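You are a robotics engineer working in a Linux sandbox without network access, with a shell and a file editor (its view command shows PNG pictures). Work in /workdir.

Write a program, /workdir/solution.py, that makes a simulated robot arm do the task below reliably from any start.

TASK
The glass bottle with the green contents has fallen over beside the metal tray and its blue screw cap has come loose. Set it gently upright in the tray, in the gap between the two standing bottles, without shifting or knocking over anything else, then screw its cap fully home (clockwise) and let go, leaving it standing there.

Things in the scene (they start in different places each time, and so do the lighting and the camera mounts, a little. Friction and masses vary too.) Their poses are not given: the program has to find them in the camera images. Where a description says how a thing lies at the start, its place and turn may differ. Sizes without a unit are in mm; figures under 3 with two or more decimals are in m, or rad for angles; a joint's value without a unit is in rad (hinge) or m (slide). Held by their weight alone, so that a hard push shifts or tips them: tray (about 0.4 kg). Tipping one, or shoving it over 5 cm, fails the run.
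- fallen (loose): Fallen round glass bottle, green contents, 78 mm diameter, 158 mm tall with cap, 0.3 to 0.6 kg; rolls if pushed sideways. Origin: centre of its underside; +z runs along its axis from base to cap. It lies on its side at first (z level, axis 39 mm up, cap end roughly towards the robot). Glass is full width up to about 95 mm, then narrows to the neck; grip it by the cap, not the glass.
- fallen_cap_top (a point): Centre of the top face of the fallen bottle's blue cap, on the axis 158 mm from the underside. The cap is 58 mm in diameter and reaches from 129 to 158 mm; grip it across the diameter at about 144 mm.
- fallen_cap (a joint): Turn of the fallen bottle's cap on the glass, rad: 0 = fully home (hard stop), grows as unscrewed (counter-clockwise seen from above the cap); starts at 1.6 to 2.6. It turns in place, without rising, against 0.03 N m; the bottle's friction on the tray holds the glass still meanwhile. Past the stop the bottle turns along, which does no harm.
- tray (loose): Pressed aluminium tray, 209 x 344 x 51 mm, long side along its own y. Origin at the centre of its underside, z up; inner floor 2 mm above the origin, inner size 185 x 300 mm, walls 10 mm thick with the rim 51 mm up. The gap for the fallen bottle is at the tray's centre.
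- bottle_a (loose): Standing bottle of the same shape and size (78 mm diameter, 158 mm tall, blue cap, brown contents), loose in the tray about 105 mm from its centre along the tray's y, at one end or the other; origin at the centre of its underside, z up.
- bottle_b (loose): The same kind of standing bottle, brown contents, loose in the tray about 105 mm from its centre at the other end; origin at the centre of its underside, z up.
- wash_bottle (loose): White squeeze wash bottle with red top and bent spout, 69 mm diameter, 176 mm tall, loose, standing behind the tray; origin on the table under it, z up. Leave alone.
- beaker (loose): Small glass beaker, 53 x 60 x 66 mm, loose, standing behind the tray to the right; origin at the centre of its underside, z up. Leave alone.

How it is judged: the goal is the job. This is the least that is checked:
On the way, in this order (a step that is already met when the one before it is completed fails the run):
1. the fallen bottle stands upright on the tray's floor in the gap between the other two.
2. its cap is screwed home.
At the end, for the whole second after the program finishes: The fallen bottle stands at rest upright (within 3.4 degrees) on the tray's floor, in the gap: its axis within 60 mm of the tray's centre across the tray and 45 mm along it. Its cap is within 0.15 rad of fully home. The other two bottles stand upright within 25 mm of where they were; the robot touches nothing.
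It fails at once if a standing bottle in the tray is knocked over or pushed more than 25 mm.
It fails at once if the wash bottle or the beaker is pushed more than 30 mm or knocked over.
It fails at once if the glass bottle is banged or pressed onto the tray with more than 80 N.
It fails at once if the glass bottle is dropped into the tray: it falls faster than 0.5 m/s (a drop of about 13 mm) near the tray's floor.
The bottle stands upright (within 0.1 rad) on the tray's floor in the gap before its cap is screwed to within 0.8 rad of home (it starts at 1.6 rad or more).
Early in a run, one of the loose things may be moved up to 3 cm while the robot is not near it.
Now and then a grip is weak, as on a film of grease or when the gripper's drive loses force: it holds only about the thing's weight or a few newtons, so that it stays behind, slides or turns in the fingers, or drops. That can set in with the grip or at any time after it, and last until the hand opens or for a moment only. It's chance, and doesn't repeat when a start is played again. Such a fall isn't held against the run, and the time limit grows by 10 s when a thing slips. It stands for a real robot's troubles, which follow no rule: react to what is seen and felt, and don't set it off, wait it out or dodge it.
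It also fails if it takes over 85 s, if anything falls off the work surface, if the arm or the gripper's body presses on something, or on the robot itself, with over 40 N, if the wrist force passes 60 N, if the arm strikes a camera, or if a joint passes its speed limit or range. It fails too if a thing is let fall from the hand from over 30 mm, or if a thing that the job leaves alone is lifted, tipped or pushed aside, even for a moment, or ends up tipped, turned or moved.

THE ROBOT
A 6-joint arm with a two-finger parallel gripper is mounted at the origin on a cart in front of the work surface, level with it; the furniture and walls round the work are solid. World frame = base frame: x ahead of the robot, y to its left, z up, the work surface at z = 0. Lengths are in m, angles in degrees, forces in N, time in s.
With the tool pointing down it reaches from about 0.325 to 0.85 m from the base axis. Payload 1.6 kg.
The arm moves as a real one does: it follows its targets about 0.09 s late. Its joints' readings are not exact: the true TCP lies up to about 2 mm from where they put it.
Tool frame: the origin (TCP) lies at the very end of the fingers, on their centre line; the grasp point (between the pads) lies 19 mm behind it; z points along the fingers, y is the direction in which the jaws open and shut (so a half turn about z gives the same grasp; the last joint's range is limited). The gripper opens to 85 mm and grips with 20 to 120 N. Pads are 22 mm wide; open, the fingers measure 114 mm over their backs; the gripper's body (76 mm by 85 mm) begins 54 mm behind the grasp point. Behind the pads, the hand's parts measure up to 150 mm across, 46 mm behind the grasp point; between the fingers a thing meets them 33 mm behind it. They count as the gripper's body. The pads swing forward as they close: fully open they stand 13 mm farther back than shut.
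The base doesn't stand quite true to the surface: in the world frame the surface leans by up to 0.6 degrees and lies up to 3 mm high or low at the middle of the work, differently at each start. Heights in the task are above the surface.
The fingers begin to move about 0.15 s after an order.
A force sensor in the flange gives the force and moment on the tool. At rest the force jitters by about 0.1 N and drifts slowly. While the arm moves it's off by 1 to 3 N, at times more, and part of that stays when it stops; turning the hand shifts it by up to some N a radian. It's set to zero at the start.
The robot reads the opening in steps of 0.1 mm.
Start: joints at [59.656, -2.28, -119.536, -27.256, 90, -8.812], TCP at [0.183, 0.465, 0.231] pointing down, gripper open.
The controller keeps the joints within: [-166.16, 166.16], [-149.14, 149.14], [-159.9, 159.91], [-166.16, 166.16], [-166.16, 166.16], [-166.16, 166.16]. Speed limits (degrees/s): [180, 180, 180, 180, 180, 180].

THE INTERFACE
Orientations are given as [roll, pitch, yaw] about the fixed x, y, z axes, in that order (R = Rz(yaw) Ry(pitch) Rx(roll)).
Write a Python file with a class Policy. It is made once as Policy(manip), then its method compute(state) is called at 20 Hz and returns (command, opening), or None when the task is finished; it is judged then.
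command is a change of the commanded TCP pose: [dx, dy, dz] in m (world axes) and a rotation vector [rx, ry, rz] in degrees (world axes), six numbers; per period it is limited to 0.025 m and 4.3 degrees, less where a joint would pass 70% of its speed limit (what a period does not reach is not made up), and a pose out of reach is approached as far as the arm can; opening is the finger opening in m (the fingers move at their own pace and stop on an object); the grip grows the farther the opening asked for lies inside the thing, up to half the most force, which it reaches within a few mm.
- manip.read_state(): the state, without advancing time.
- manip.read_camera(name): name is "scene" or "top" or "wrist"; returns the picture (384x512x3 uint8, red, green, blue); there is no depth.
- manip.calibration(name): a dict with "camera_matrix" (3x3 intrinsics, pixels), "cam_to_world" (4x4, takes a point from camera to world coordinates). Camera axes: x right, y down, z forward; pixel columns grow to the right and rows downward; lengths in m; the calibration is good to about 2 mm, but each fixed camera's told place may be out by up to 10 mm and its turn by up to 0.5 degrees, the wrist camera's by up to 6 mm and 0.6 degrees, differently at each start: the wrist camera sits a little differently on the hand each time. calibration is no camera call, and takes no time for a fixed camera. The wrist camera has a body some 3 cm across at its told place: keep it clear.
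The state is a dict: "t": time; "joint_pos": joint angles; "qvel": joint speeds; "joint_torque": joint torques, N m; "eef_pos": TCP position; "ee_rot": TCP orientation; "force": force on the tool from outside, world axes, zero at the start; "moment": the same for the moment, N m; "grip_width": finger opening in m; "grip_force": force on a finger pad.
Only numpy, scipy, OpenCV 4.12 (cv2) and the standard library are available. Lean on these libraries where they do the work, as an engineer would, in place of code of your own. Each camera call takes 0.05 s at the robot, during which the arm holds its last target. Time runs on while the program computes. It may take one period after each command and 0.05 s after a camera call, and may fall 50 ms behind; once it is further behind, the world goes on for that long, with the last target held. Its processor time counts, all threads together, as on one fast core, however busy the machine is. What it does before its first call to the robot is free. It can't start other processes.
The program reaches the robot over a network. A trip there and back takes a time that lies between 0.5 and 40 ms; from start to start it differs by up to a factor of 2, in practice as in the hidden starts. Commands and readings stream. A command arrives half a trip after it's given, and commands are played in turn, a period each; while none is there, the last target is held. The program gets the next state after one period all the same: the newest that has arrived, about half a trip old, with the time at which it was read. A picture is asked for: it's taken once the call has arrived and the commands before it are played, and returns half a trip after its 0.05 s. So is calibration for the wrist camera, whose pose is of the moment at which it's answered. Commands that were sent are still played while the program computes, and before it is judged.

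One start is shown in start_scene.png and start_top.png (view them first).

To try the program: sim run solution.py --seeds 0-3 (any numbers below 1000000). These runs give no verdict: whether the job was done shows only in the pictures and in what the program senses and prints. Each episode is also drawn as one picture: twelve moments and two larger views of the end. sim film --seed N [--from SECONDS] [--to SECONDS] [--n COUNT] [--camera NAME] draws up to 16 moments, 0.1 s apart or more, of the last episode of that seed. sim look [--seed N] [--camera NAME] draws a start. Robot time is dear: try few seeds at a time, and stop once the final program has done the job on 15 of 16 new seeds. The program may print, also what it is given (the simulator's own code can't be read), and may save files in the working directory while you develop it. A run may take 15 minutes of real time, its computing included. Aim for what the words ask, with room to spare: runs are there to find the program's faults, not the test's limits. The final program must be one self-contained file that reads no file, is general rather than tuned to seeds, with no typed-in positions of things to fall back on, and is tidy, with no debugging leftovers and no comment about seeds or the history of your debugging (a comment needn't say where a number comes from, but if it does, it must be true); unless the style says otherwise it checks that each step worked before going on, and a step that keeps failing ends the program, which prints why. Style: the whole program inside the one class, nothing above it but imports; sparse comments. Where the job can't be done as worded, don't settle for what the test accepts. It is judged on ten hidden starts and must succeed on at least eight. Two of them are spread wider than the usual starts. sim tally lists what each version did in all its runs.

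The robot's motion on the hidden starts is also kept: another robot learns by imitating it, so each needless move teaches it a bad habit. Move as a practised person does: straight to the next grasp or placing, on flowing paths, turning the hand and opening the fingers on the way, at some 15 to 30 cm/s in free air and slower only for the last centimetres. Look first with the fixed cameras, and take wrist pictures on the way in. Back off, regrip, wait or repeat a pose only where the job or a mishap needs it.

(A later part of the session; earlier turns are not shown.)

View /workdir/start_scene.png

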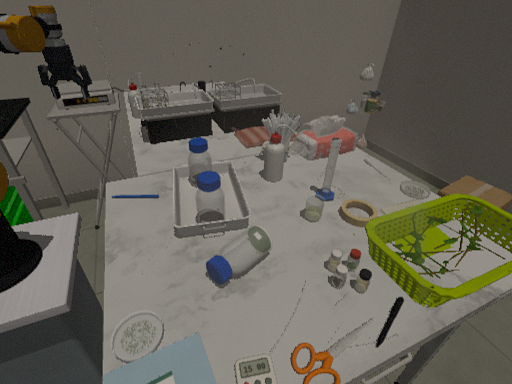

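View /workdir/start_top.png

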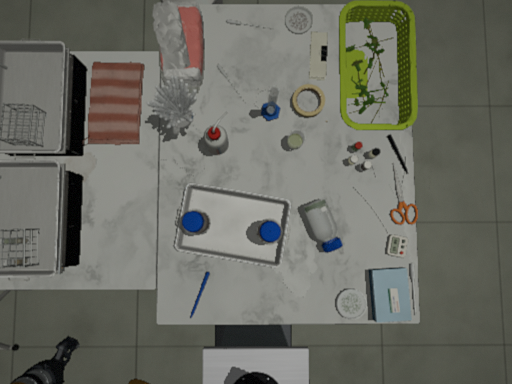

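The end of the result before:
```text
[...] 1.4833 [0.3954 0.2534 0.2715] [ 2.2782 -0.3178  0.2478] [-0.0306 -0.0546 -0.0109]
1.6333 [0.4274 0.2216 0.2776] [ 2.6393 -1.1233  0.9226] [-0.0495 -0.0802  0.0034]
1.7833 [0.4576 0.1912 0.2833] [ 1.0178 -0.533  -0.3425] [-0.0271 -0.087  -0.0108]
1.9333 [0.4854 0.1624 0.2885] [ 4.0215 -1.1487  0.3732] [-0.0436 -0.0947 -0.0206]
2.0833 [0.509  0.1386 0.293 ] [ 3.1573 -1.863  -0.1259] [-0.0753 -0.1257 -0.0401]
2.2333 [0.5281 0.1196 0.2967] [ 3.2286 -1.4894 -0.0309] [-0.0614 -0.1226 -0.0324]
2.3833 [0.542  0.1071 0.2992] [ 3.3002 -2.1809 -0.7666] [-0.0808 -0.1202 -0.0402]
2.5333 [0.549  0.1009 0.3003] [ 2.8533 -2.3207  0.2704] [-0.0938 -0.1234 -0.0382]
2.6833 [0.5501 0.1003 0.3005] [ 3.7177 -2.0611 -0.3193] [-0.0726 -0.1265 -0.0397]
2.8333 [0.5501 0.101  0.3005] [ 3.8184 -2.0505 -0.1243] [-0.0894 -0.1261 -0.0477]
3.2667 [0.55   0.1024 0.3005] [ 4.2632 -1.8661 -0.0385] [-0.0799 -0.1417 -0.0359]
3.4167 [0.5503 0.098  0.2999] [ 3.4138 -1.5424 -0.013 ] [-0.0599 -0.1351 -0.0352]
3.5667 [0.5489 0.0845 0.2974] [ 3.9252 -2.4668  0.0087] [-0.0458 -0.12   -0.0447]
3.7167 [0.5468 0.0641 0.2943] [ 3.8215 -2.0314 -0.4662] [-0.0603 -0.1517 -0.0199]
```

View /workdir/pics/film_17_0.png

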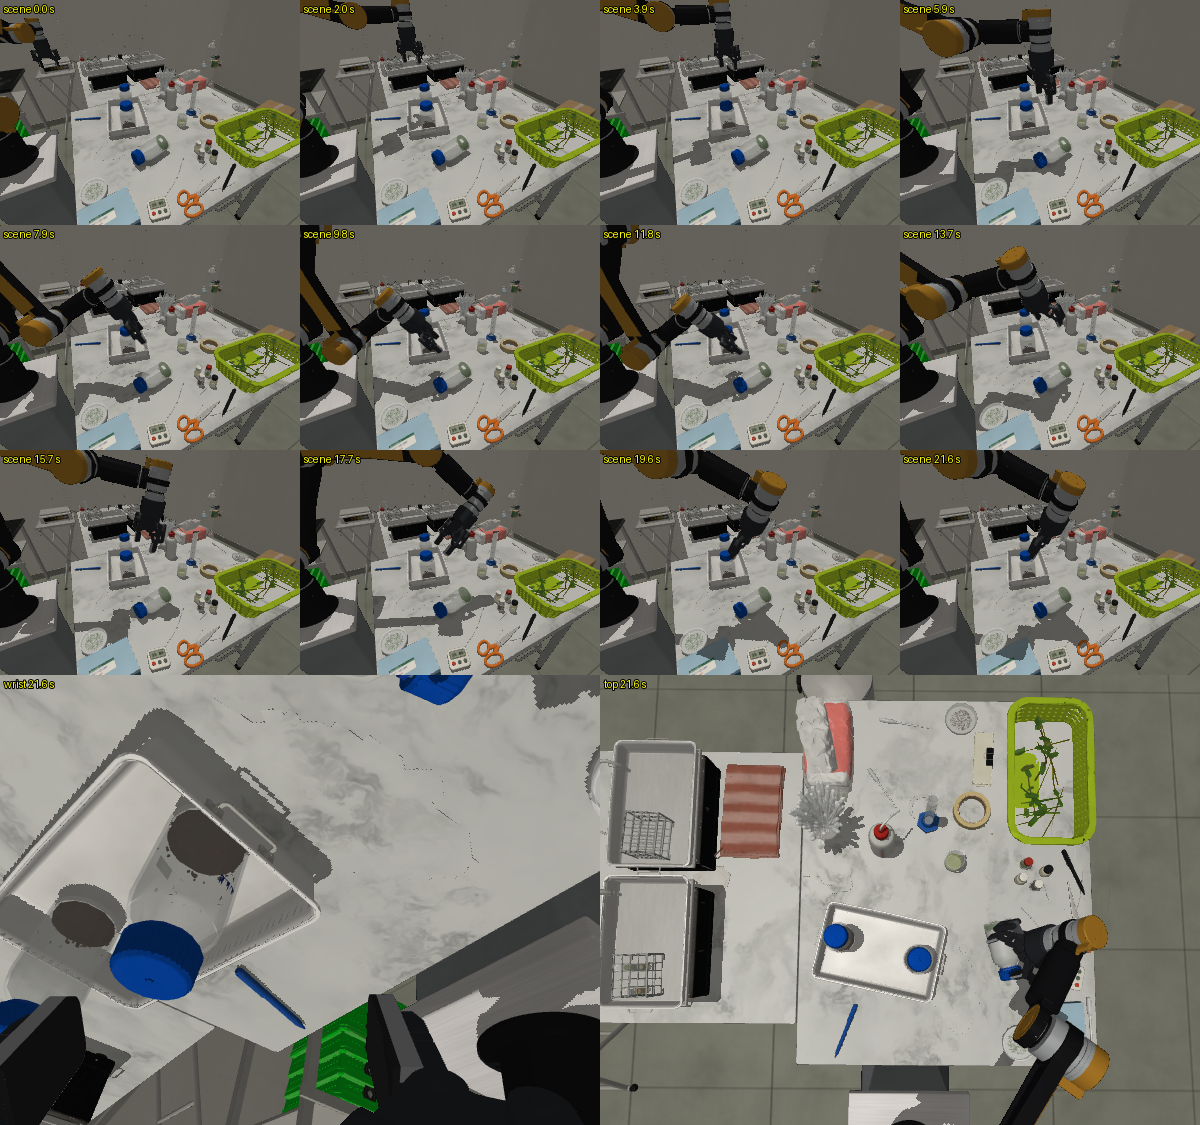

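```bash
cd /workdir; python3 - <<'E'
import pickle,cv2,numpy as np,glob
log,P=pickle.load(open('d/e1.pkl','rb'))
z=lambda im,f:cv2.resize(np.clip(im[:,:,::-1]*1.6,0,255).astype('u1'),None,fx=f,fy=f,interpolation=cv2.INTER_NEAREST)
a=z(P[1]['wrist'][40:270,190:360],4); b=z(P[1]['wrist'][255:384,0:400],3)
c=z(P[1]['scene'][215:300,205:305],6)
o=np.zeros((920,1880,3),'u1');o[:920,:680]=a;o[:387,680:]=b;o[400:910,680:1280]=c
o[400:910,1280:1880]=z(P[0]['top'][190:275,290:390],6)
cv2.imwrite('a.png',o)
h=lambda im,r,c:(im[r,c],cv2.cvtColor(im,cv2.COLOR_RGB2HSV)[r,c])
w=P[1]['wrist']
for rc in [(235,300),(215,300),(205,300),(200,280),(80,260),(85,280),(150,270),(330,450),(300,40),(280,330),(150,150)]: print(rc,*h(w,*rc))
D=[pickle.load(open(f,'rb')) for f in sorted(glob.glob('d/s*.pkl'))]
o=[]
for d in D:
  row=[]
  for c,sl in (('top',np.s_[110:340,130:430]),('scene',np.s_[100:340,80:380])):
    im=d[c]; f=cv2.GaussianBlur(im,(0,0),.7).astype('f4'); r,g,b=f[...,0],f[...,1],f[...,2]
    s=f.sum(2)+10
    v=np.dstack([(b-np.maximum(r,g))/s*800,(g-(r+b)/2)/s*5000,0*r])[sl][:230]
    row.append(np.clip(v,0,255).astype('u1'))
  o.append(np.hstack(row))
cv2.imwrite('b.png',np.vstack([np.hstack(o[i:i+3]) for i in range(0,15,3)]))
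E
```

View /workdir/a.png

View /workdir/b.png

```text
(235, 300) [ 0 19 49] [108 255  49]
(215, 300) [14 23 57] [114 192  57]
(205, 300) [ 86  95 103] [104  42 103]
(200, 280) [101 104 106] [102  12 106]
(80, 260) [78 87 75] [53 35 87]
(85, 280) [69 77 68] [57 30 77]
(150, 270) [112 114 112] [ 60   4 114]
(330, 450) [ 89 105 114] [101  56 114]
(300, 40) [3 0 0] [  0 255   3]
(280, 330) [49 51 53] [105  19  53]
(150, 150) [118 120 119] [ 75   4 120]
```

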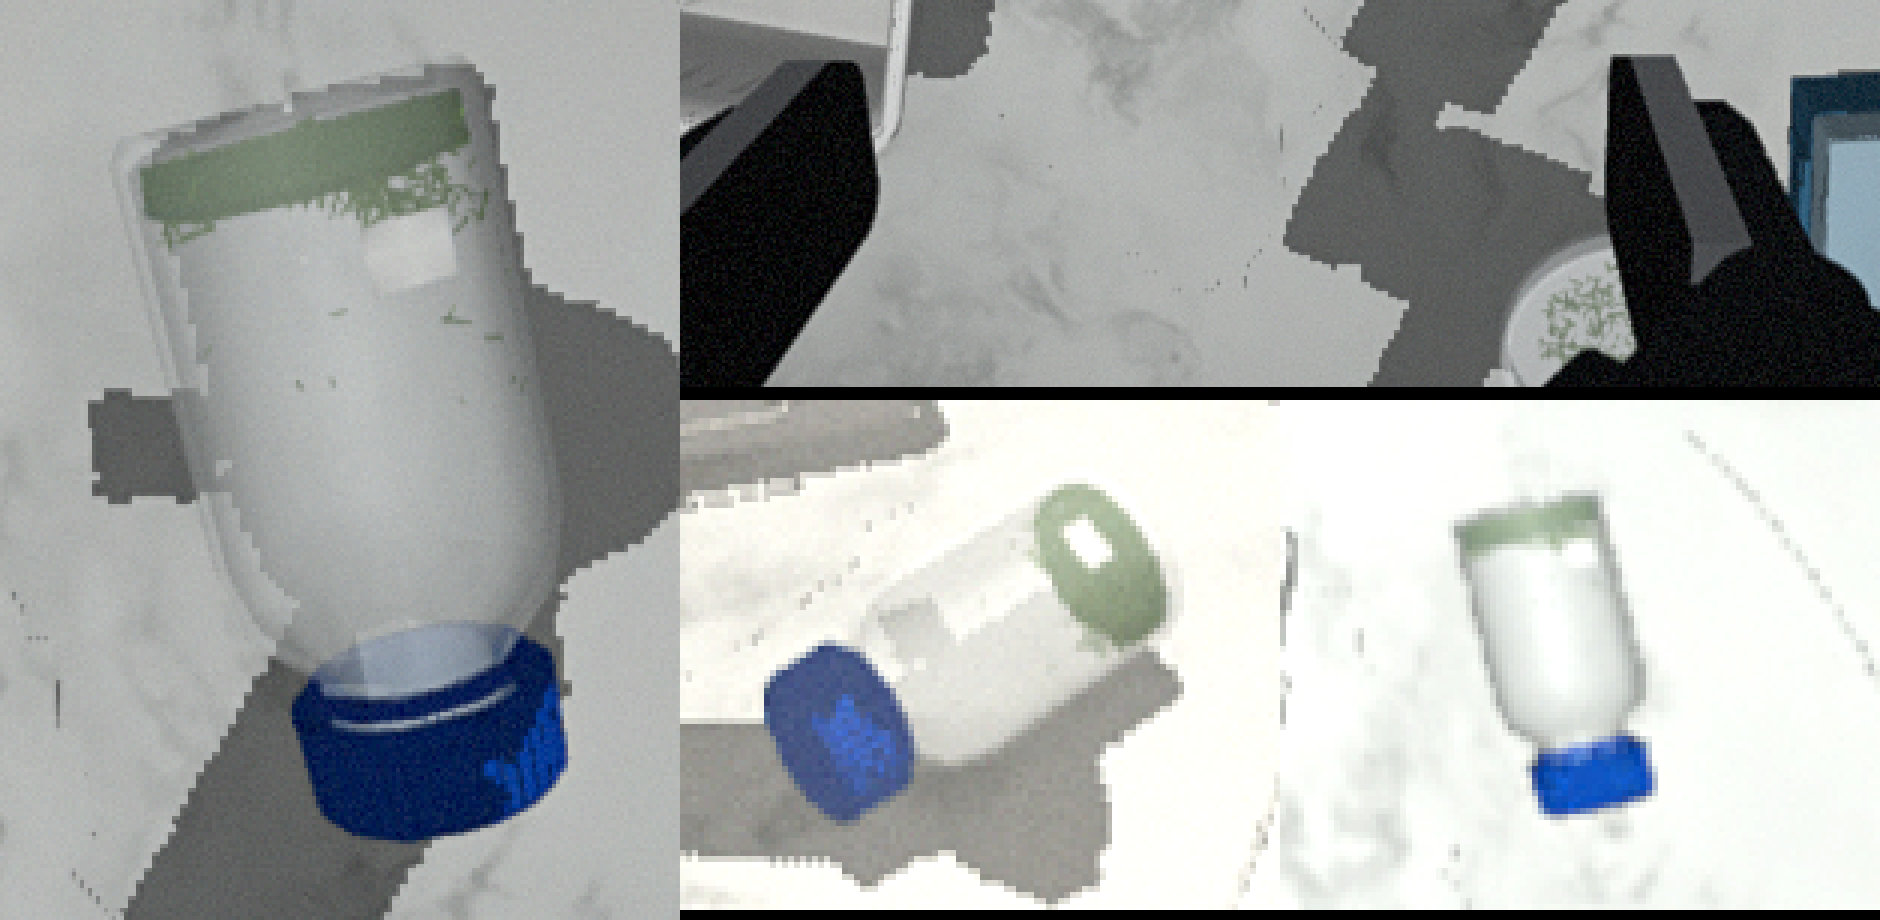

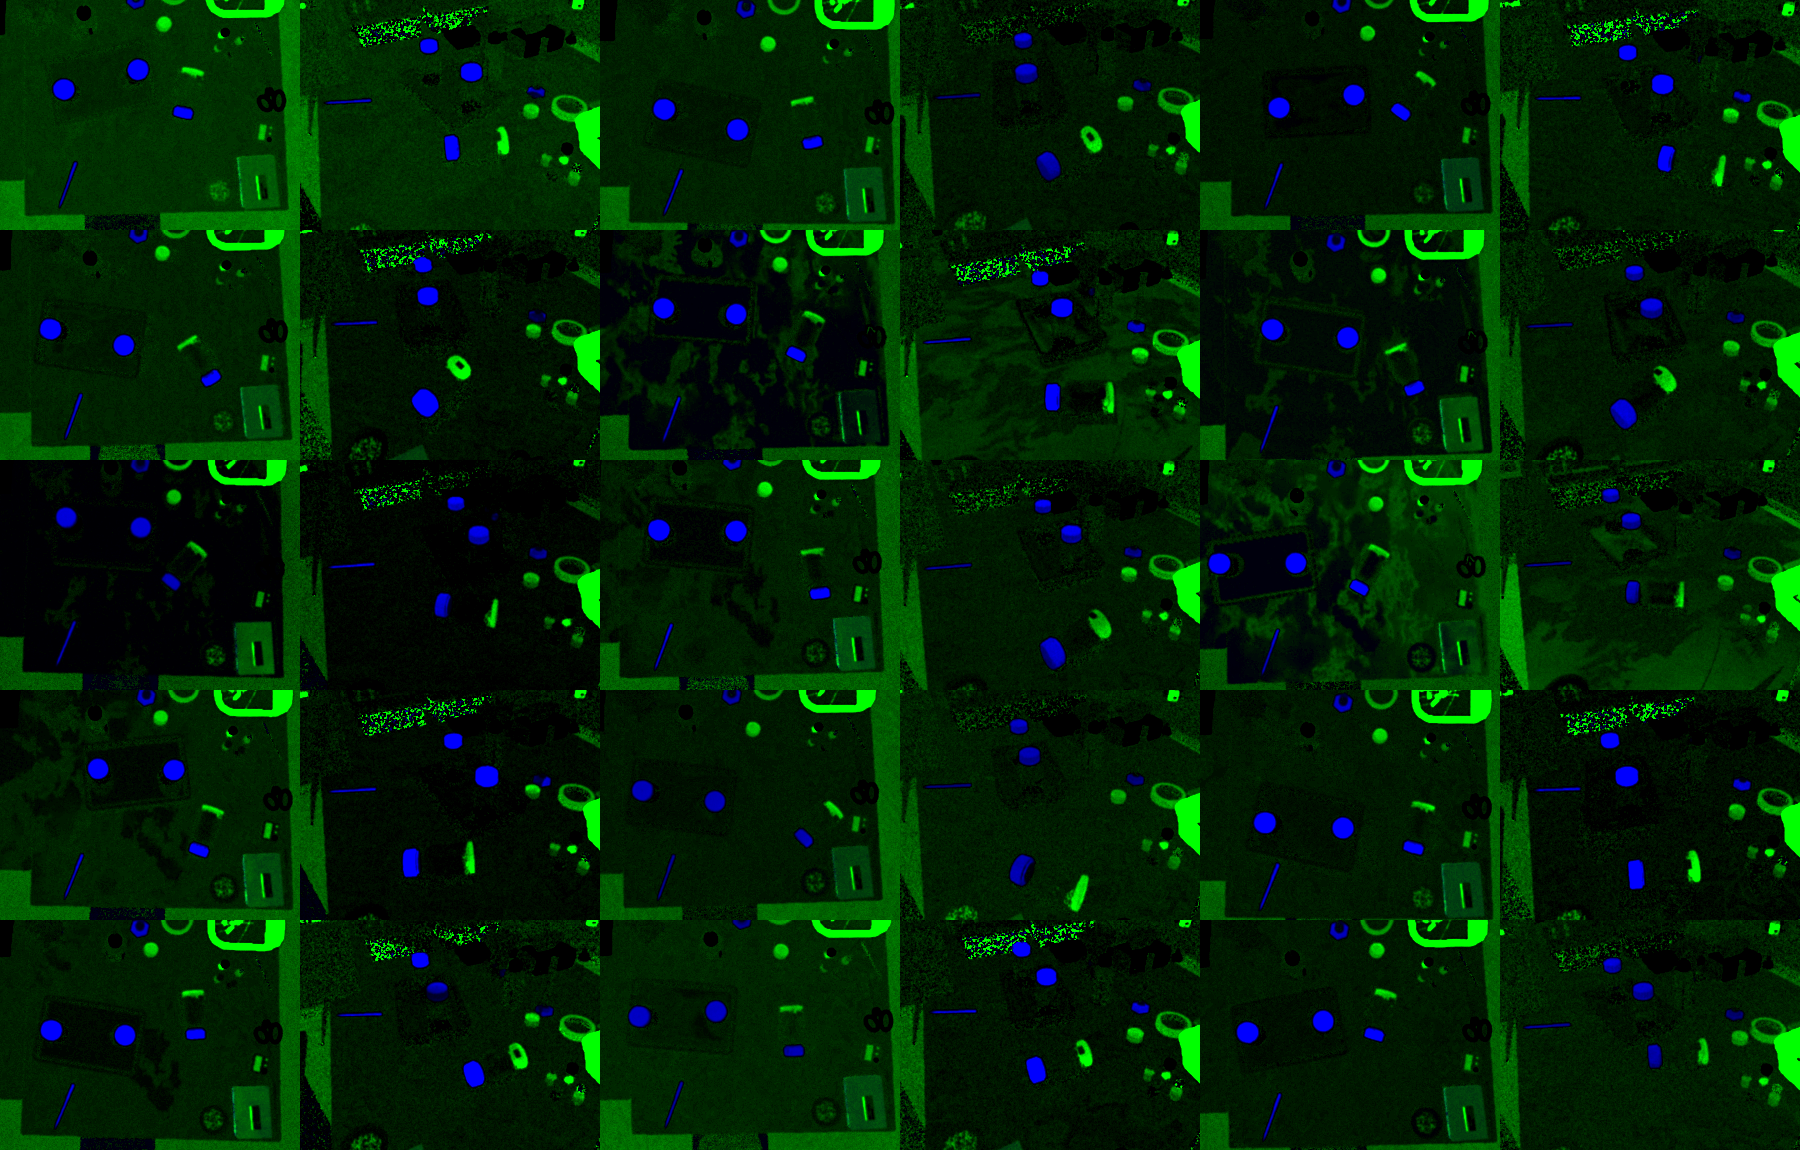

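```bash
cd /workdir; cat > solution.py <<'E'
from collections import deque
from itertools import product

import cv2
import numpy as np
from scipy.optimize import least_squares
from scipy.spatial.transform import Rotation as Rot


class Policy:
    """Stand the bottle up where it lies, regrip it from above, set it in the gap, screw the cap home.

    Poses are those of the point between the pads. A hand pose is (x, y, z, yaw, pitch) in m and rad;
    at pitch 0 the fingers point down, and a positive pitch swings them towards the yaw direction.
    """

    DT = 0.05
    UP = np.array([0.0, 0.0, 1.0])
    PAD = 0.021
    OPEN, LOOSE, SHUT = 0.085, 0.074, 0.048
    GLASS_R, CAP_R, CAP_HALF, GRIP_Z, GREEN_Z = 0.039, 0.029, 0.0145, 0.1435, 0.011
    TRAY_HALF, TRAY_INNER, RIM = np.array([0.1045, 0.172]), np.array([0.0925, 0.15]), 0.051
    LINKS = 0.2438, 0.3672, 0.3435, 0.0766, 0.2033, 0.2221
    JOINT_RANGE = np.radians([166.16, 149.14, 159.9, 166.16, 166.16, 166.16])

    # ------------------------------------------------------------------ vision

    @staticmethod
    def project(view, points):
        local = (points - view["at"]) @ view["R"]
        return local[..., :2] / local[..., 2:] * view["K"][0, 0] + view["K"][:2, 2]

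    @staticmethod
    def ray(view, pixel):
        d = view["R"] @ np.r_[(pixel - view["K"][:2, 2]) / view["K"][0, 0], 1.0]
        return d / np.linalg.norm(d)

    def at_height(self, view, pixel, z):
        d = self.ray(view, pixel)
        return view["at"] + d * (z - view["at"][2]) / d[2]

    @staticmethod
    def sample(image, pixels):
        uv = pixels.reshape(len(pixels), -1, 2).astype(np.float32)
        return cv2.remap(image, uv, None, cv2.INTER_LINEAR, borderMode=cv2.BORDER_REPLICATE)

    @staticmethod
    def mask(view, colour):
        rgb = cv2.GaussianBlur(view["image"], (0, 0), 0.7).astype(np.float32)
        coarse = rgb[::8, ::8].reshape(-1, 3)
        white = np.median(coarse[coarse[:, 1] >= np.percentile(coarse[:, 1], 65)], axis=0)
        r, g, b = cv2.split(rgb * (white.mean() / white).astype(np.float32))
        if colour == "blue":
            hit = (b - r > 0.42 * b + 4) & (b - g > 0.3 * b + 3)
        elif colour == "green":
            hit = (g - r > 0.035 * g + 1) & (g - b > 0.06 * g + 1) & (b > 0.62 * g) & (g > 35)
        else:
            hit = r - np.maximum(g, b) > 0.55 * r + 8
        return hit.astype(np.uint8)

    def blobs(self, view, colour):
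        """Outline, centre and area of each patch of a colour."""
        size = 5 if view["name"] == "wrist" else 3 if colour == "blue" else 2
        hit = cv2.morphologyEx(self.mask(view, colour), cv2.MORPH_OPEN, np.ones((size, size), np.uint8))
        if size == 2:
            hit = np.roll(hit, (-1, -1), (0, 1))
        found = []
        for outline in cv2.findContours(hit, cv2.RETR_EXTERNAL, cv2.CHAIN_APPROX_NONE)[0]:
            m = cv2.moments(cv2.convexHull(outline))
            if m["m00"] >= 10:
                found.append((outline[:, 0].astype(float), np.array([m["m10"], m["m01"]]) / m["m00"], m["m00"]))
        return found

    def solids(self, top, scene, colour, smallest, largest):
        """Centres of the things of a colour and a size that both fixed cameras see."""
        found = []
        for a, b in product(self.blobs(top, colour), self.blobs(scene, colour)):
            rays = np.c_[self.ray(top, a[1]), -self.ray(scene, b[1])]
            depth = np.linalg.lstsq(rays, scene["at"] - top["at"], rcond=None)[0]
            miss = np.linalg.norm(rays @ depth + top["at"] - scene["at"])
            sizes = np.sqrt([a[2], b[2]]) * depth / [top["K"][0, 0], scene["K"][0, 0]]
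            centre = top["at"] + rays[:, 0] * depth[0]
            if miss < 0.04 and smallest < sizes.min() and sizes.max() < largest and 0 < centre[2] < 0.22:
                found.append((miss, centre, a[1], b[1]))
        return sorted(found, key=lambda f: f[0])

    def find_green(self, view, cap, near=None):
        """Centre of the green contents of the bottle that lies with its cap at `cap`."""
        best, least = None, 0.03
        for _, pixel, area in self.blobs(view, "green"):
            p = self.at_height(view, pixel, cap[2])
            size = np.sqrt(area) * np.linalg.norm(p - view["at"]) / view["K"][0, 0]
            miss = abs(np.linalg.norm(p - cap) - (self.GRIP_Z - self.GREEN_Z)) + max(0, 0.026 - size) * 2
            if near is not None and np.linalg.norm(p - near) > 0.045:
                continue
            if 0.014 < size < 0.075 and miss < least:
                best, least = p, miss
        return best

    def fit_cap(self, view, pose, start, reach):
        """Fit the cap's outline; pose(x) gives its centre and axis. Returns x, or None if it isn't seen."""
        centre, _ = pose(np.array(start))
        scale = view["K"][0, 0] / np.linalg.norm(centre - view["at"])
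        where = self.project(view, centre)
        near = [b for b in self.blobs(view, "blue")
                if np.linalg.norm(b[1] - where) < reach * scale and b[2] > (0.02 * scale) ** 2]
        if not near:
            return None
        edge = max(near, key=lambda b: b[2])[0]
        grey = cv2.cvtColor(view["image"], cv2.COLOR_RGB2GRAY)
        outward = np.roll(edge, 3, 0) - np.roll(edge, -3, 0)
        outward = outward[:, ::-1] * [1, -1] / (np.linalg.norm(outward, axis=1, keepdims=True) + 1e-9)
        inside = (edge > 3).all(1) & (edge < np.array(grey.shape[::-1]) - 4).all(1)
        free = self.sample(grey, edge + 4 * outward)[:, 0] > 0.3 * np.percentile(grey[::8, ::8], 80)
        edge = (edge + 0.5 * outward)[inside & free][::2]
        if len(edge) < 25:
            return None
        turn = np.linspace(0, 2 * np.pi, 72, endpoint=False)
        ring = np.c_[np.cos(turn), np.sin(turn)]
        seen = edge @ ring.T

        def misses(x):
            c, axis = pose(x)
            u = np.cross(axis, [0.6, 0.5, 0.6245])
            u /= np.linalg.norm(u)
            rim = c + self.CAP_R * ring @ np.array([u, np.cross(axis, u)])
            hull = self.project(view, np.r_[rim + self.CAP_HALF * axis, rim - self.CAP_HALF * axis])
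            return (seen - (hull @ ring.T).max(0)).max(1) / scale * 1000

        x = np.array(start, float)
        for loss, tolerance in (("soft_l1", 2.0), ("cauchy", 0.7)):
            x = least_squares(misses, x, loss=loss, f_scale=tolerance, x_scale="jac", ftol=1e-3, max_nfev=15).x
        self.fit = misses(x), edge
        return x if np.mean(np.abs(misses(x)) < 2.0) > 0.55 else None

    def fit_edges(self, image, pixels, spans, limit):
        """Grid search for the offset at which pixels(offsets) gives the best bright/dark pairs."""
        shade = cv2.GaussianBlur(np.log(image.astype(np.float32).mean(2) + 8), (0, 0), 0.8)
        grid = np.array(list(product(np.linspace(-1, 1, 13), repeat=3))) * spans
        best = np.zeros(3)
        for zoom in (1.0, 0.2):
            offsets = best + grid * zoom
            bright, dark = pixels(offsets, zoom)
            score = np.clip(self.sample(shade, bright) - self.sample(shade, dark), -limit, limit).mean(1)
            best = offsets[score >= np.quantile(score, 0.999 if zoom == 1 else 0.99)].mean(0)
        return best, score.max() / limit

    def fit_mount(self, view, width):
        """Shift of the wrist camera on the hand, from the open pads' edges; `view` is in the tool frame."""
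        tip, half = -0.013, 0.011
        edge = [([x, 0, tip], [0, 0, 1]) for x in np.linspace(-0.007, 0.007, 6)]
        edge += [([-half, 0, tip - z], [-1, 0, 0]) for z in np.linspace(0.003, 0.018, 6)]
        edge += [([half, y, tip], [0.7, 0, 0.7]) for y in np.linspace(0.0, 0.003, 4)]
        points, out = (np.array(v) for v in zip(*edge))
        points = points + [0, width / 2, 0]
        points, out = np.r_[points, points * [1, -1, 1]], np.r_[out, out]
        along = np.tile(np.repeat([[1e-3, 0, 0], [0, 0, 1e-3], [0, 1e-3, 0]], [6, 6, 4], axis=0), (2, 1))
        base = self.project(view, points)
        normal = (self.project(view, points + along) - base)[:, ::-1] * [1, -1]
        normal *= np.sign((normal * (self.project(view, points + out * 1e-3) - base)).sum(1))[:, None]
        normal /= np.linalg.norm(normal, axis=1, keepdims=True)

        def pixels(offsets, zoom):
            uv = self.project(view, points - offsets[:, None])
            return uv + normal * (1 + 2 * zoom), uv - normal * (1 + 2 * zoom)

        return self.fit_edges(view["image"], pixels, np.full(3, 0.008), 2.0)

    def fit_tray(self, top, a, b):
        """The tray's (x, y, yaw) in the top view: its bright floor is ringed by darker walls."""
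        span = np.linspace(-0.75, 0.75, 10)
        unit = np.array([p for s in (-1, 1) for t in span for p in ([s, t], [t, s])])
        out = np.where(np.abs(unit) == 1, unit, 0)
        guess = np.r_[(a + b)[:2] / 2, np.arctan2(b[0] - a[0], a[1] - b[1])]

        def pixels(offsets, zoom):
            pose = guess + offsets
            floor, wall = unit * (self.TRAY_INNER - 0.012), unit * self.TRAY_INNER - out * 0.001
            result = []
            for ring, z in ((floor, 0.002), (wall, 0.028)):
                xy = (ring @ [1, 1j]) * np.exp(1j * pose[:, 2:]) + pose[:, :1] + 1j * pose[:, 1:2]
                result.append(self.project(top, np.dstack([xy.real, xy.imag, np.full(xy.shape, z)])))
            return result

        offset, score = self.fit_edges(top["image"], pixels, np.array([0.036, 0.03, 0.27]), 0.4)
        return guess + offset, score
E
cat > tv.py <<'E'
import pickle,glob,cv2,numpy as np,time
from scipy.spatial.transform import Rotation as Ro
from solution import Policy
np.set_printoptions(precision=4,suppress=True,linewidth=170)
P=Policy.__new__(Policy)
D=[pickle.load(open(f,'rb')) for f in sorted(glob.glob('d/s*.pkl'))]
def V(d,n):
    c=d[n+'_cal'];return dict(name=n,image=d[n],K=c['camera_matrix'],R=c['cam_to_world'][:3,:3],at=c['cam_to_world'][:3,3])
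out=[];out2=[];M=[]
for d in D:
    top,sc,w=V(d,'top'),V(d,'scene'),V(d,'wrist')
    t=time.time()
    S=P.solids(top,sc,'blue',.028,.062); Rd=P.solids(top,sc,'red',.012,.05)
    print([ (round(s[0],3),s[1]) for s in S],'red',[s[1] for s in Rd])
    st=sorted([P.at_height(top,s[2],.146) for s in S if s[1][2]>.1],key=lambda p:-p[1])
    ly=[P.at_height(top,s[2],.039) for s in S if s[1][2]<.1]
    G=[P.find_green(top,c) for c in ly]
    tr,score=P.fit_tray(top,*st[:2])
    R=Ro.from_euler('xyz',d['st']['ee_rot'],degrees=True).as_matrix()
    w['at']=R.T@(w['at']-d['st']['eef_pos']);w['R']=R.T@w['R']
    m,ms=P.fit_mount(w,d['st']['grip_width']);M.append(m)
    print('   ',[None if g is None else np.linalg.norm(g-c).round(3) for g,c in zip(G,ly)],tr,round(score,2),tr[:2]-(st[0]+st[1])[:2]/2,'mount',m,round(ms,2),round(time.time()-t,3))
    im=cv2.resize(d['top'][:,:,::-1],None,fx=2,fy=2,interpolation=cv2.INTER_CUBIC)
    px=lambda v,p,f=2:tuple(np.round((P.project(v,np.array(p))+.5)*f-.5).astype(int))
    c=[(np.array([sx*.1045+1j*sy*.172])*np.exp(1j*tr[2]))[0]+tr[0]+1j*tr[1] for sx,sy in((1,1),(1,-1),(-1,-1),(-1,1))]
    cv2.polylines(im,[np.array([px(top,[z.real,z.imag,.051]) for z in c])],True,(0,0,255))
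    for p in st+ly+[g for g in G if g is not None]: cv2.circle(im,px(top,p),2,(0,255,255),-1)
    out.append(im[260:600,300:780])
    im=np.clip(cv2.resize(d['wrist'][:,:,::-1],None,fx=2,fy=2,interpolation=cv2.INTER_CUBIC)*2.,0,255).astype('u1')
    for s in(1,-1): cv2.polylines(im,[np.array([px(w,np.array(p)*[1,s,1]-m) for p in([.011,.049,-.013],[.011,.0427,-.013],[-.011,.0427,-.013],[-.011,.0427,-.04])])],False,(0,0,255))
    out2.append(np.hstack([im[480:768,0:220],im[480:768,520:780]]))
print(np.mean(M,0),np.std(M,0))
cv2.imwrite('a.png',np.vstack([np.hstack(out[i:i+4]) for i in range(0,16,4)]))
cv2.imwrite('b.png',np.vstack([np.hstack(out2[i:i+4]) for i in range(0,16,4)]))
E
python3 tv.py
```

View /workdir/a.png

View /workdir/b.png

```text
[(np.float64(0.013), array([0.5852, 0.1748, 0.1379])), (np.float64(0.015), array([ 0.5141, -0.172 ,  0.0257])), (np.float64(0.015), array([ 0.6366, -0.033 ,  0.1355]))] red [array([0.7969, 0.1161, 0.1448])]
    [np.float64(0.127)] [0.6116 0.0727 0.1952] 0.65 [0.0015 0.0021] mount [0.0028 0.0029 0.0025] 0.45 0.11
[(np.float64(0.002), array([ 0.466 , -0.2461,  0.0428])), (np.float64(0.005), array([ 0.5046, -0.019 ,  0.1531])), (np.float64(0.005), array([0.5605, 0.1828, 0.1574])), (np.float64(0.011), array([0.5661, 0.2008, 0.0217]))] red []
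    [np.float64(0.127), None] [ 0.5259  0.0809 -0.2203] 0.73 [-0.0069 -0.0016] mount [ 0.0037 -0.003   0.0036] 0.5 0.07
[(np.float64(0.005), array([ 0.8773, -0.0574,  0.0094])), (np.float64(0.005), array([0.5444, 0.1295, 0.1402])), (np.float64(0.006), array([ 0.578, -0.082,  0.142])), (np.float64(0.01), array([ 0.5317, -0.232 ,  0.0377]))] red [array([0.7965, 0.0337, 0.1523])]
    [None, np.float64(0.128)] [0.5642 0.0241 0.0299] 0.72 [0.0032 0.0004] mount [ 0.     -0.0014  0.0042] 0.5 0.056
[(np.float64(0.008), array([ 0.4228, -0.252 ,  0.034 ])), (np.float64(0.012), array([0.5279, 0.0093, 0.1429])), (np.float64(0.015), array([0.5794, 0.2158, 0.1478]))] red [array([0.7777, 0.0982, 0.1548])]
    [np.float64(0.127)] [ 0.5561  0.1109 -0.1727] 0.75 [ 0.0024 -0.0018] mount [ 0.0045 -0.0019  0.0002] 0.59 0.062
[(np.float64(0.001), array([0.6382, 0.1736, 0.1434])), (np.float64(0.003), array([ 0.6166, -0.0324,  0.1415])), (np.float64(0.003), array([ 0.501 , -0.2156,  0.0339])), (np.float64(0.006), array([ 0.871 , -0.0503,  0.0043]))] red [array([0.8145, 0.0522, 0.1514]), array([ 0.7554, -0.3143,  0.0471])]
    [np.float64(0.127), None] [ 0.6437  0.0681 -0.0982] 0.87 [ 0.0167 -0.0023] mount [-0.0041 -0.0025 -0.0015] 0.62 0.057
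[(np.float64(0.0), array([0.5931, 0.1429, 0.1499])), (np.float64(0.004), array([ 0.5635, -0.0628,  0.1493])), (np.float64(0.005), array([ 0.4112, -0.2603,  0.0435]))] red [array([0.7816, 0.0596, 0.1641])]
    [np.float64(0.127)] [ 0.5682  0.0407 -0.1872] 0.79 [-0.0103  0.0006] mount [-0.0005 -0.0012 -0.0032] 0.51 0.051
[(np.float64(0.001), array([ 0.6556, -0.0531,  0.1565])), (np.float64(0.001), array([0.6792, 0.1597, 0.1553])), (np.float64(0.006), array([ 0.5065, -0.1529,  0.0522]))] red []
    [np.float64(0.128)] [ 0.6529  0.0532 -0.046 ] 0.67 [-0.0159 -0.0005] mount [ 0.0005 -0.003   0.0059] 0.61 0.053
[(np.float64(0.003), array([0.6484, 0.164 , 0.1474])), (np.float64(0.003), array([ 0.8817, -0.0491,  0.0039])), (np.float64(0.004), array([ 0.6433, -0.0498,  0.1443])), (np.float64(0.005), array([ 0.4656, -0.3022,  0.0402]))] red []
    [None, np.float64(0.127)] [ 0.6447  0.0565 -0.1093] 0.78 [-0.0011 -0.0007] mount [0.0008 0.0005 0.0027] 0.52 0.057
[(np.float64(0.003), array([ 0.4971, -0.11  ,  0.0415])), (np.float64(0.004), array([0.57  , 0.0755, 0.1448])), (np.float64(0.005), array([0.5745, 0.2899, 0.1433]))] red [array([0.7568, 0.0669, 0.1595])]
    [np.float64(0.129)] [0.5722 0.1822 0.1261] 0.82 [ 0.0001 -0.0002] mount [0.0013 0.001  0.0022] 0.51 0.058
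[(np.float64(0.013), array([ 0.6363, -0.1189,  0.145 ])), (np.float64(0.015), array([0.6374, 0.096 , 0.1472])), (np.float64(0.016), array([ 0.4071, -0.2051,  0.0393]))] red [array([0.7951, 0.1061, 0.1565])]
    [np.float64(0.126)] [ 0.6409 -0.0114  0.1202] 0.64 [ 0.004  -0.0001] mount [ 0.0003 -0.0036  0.0031] 0.49 0.069
[(np.float64(0.001), array([0.5721, 0.2181, 0.1575])), (np.float64(0.003), array([0.5355, 0.0156, 0.1541])), (np.float64(0.004), array([ 0.4198, -0.2503,  0.0467])), (np.float64(0.012), array([ 0.8722, -0.0461,  0.01  ])), (np.float64(0.03), array([0.5792, 0.2405, 0.0275]))] red []
    [np.float64(0.126), None, None] [ 0.5547  0.1176 -0.1574] 0.83 [ 0.0005 -0.0002] mount [ 0.004   0.0026 -0.0012] 0.48 0.087
[(np.float64(0.003), array([0.4875, 0.1689, 0.1364])), (np.float64(0.004), array([ 0.4754, -0.0456,  0.1367])), (np.float64(0.005), array([ 0.4196, -0.26  ,  0.0311]))] red [array([0.7456, 0.0556, 0.1463])]
    [np.float64(0.126)] [ 0.4744  0.0389 -0.2049] 0.55 [-0.007  -0.0224] mount [ 0.0051 -0.0028 -0.0011] 0.52 0.078
[(np.float64(0.001), array([0.5378, 0.2077, 0.1345])), (np.float64(0.003), array([ 0.5283, -0.0016,  0.1473])), (np.float64(0.005), array([ 0.5414, -0.2221,  0.026 ]))] red [array([0.7976, 0.0325, 0.1481]), array([ 0.7594, -0.3091,  0.0421])]
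    [np.float64(0.127)] [ 0.5275  0.1012 -0.14  ] 0.87 [-0.0053 -0.0009] mount [-0.0017 -0.0007  0.0054] 0.6 0.079
[(np.float64(0.003), array([ 0.8778, -0.0453,  0.0012])), (np.float64(0.008), array([ 0.4738, -0.1914,  0.0326])), (np.float64(0.009), array([0.5918, 0.0378, 0.1423])), (np.float64(0.011), array([0.5817, 0.2529, 0.1444]))] red []
    [None, np.float64(0.128)] [ 0.5851  0.1409 -0.1108] 0.83 [-0.0015 -0.0042] mount [ 0.0008 -0.0041  0.0041] 0.45 0.079
[(np.float64(0.001), array([0.5793, 0.0186, 0.1447])), (np.float64(0.002), array([ 0.5459, -0.1341,  0.0394])), (np.float64(0.003), array([0.5524, 0.2268, 0.148 ]))] red []
    [np.float64(0.127)] [0.5666 0.1194 0.1658] 0.79 [ 0.0007 -0.0035] mount [ 0.0029 -0.0025  0.0026] 0.5 0.052
[(np.float64(0.0), array([ 0.4863, -0.1689,  0.0285])), (np.float64(0.002), array([ 0.576 , -0.0005,  0.1359])), (np.float64(0.004), array([0.622 , 0.2036, 0.14  ]))] red []
    [np.float64(0.126)] [ 0.5956  0.1014 -0.1951] 0.87 [-0.0027  0.0004] mount [-0.0007  0.0043  0.0051] 0.37 0.069
[ 0.0012 -0.001   0.0022] [0.0024 0.0025 0.0026]
```

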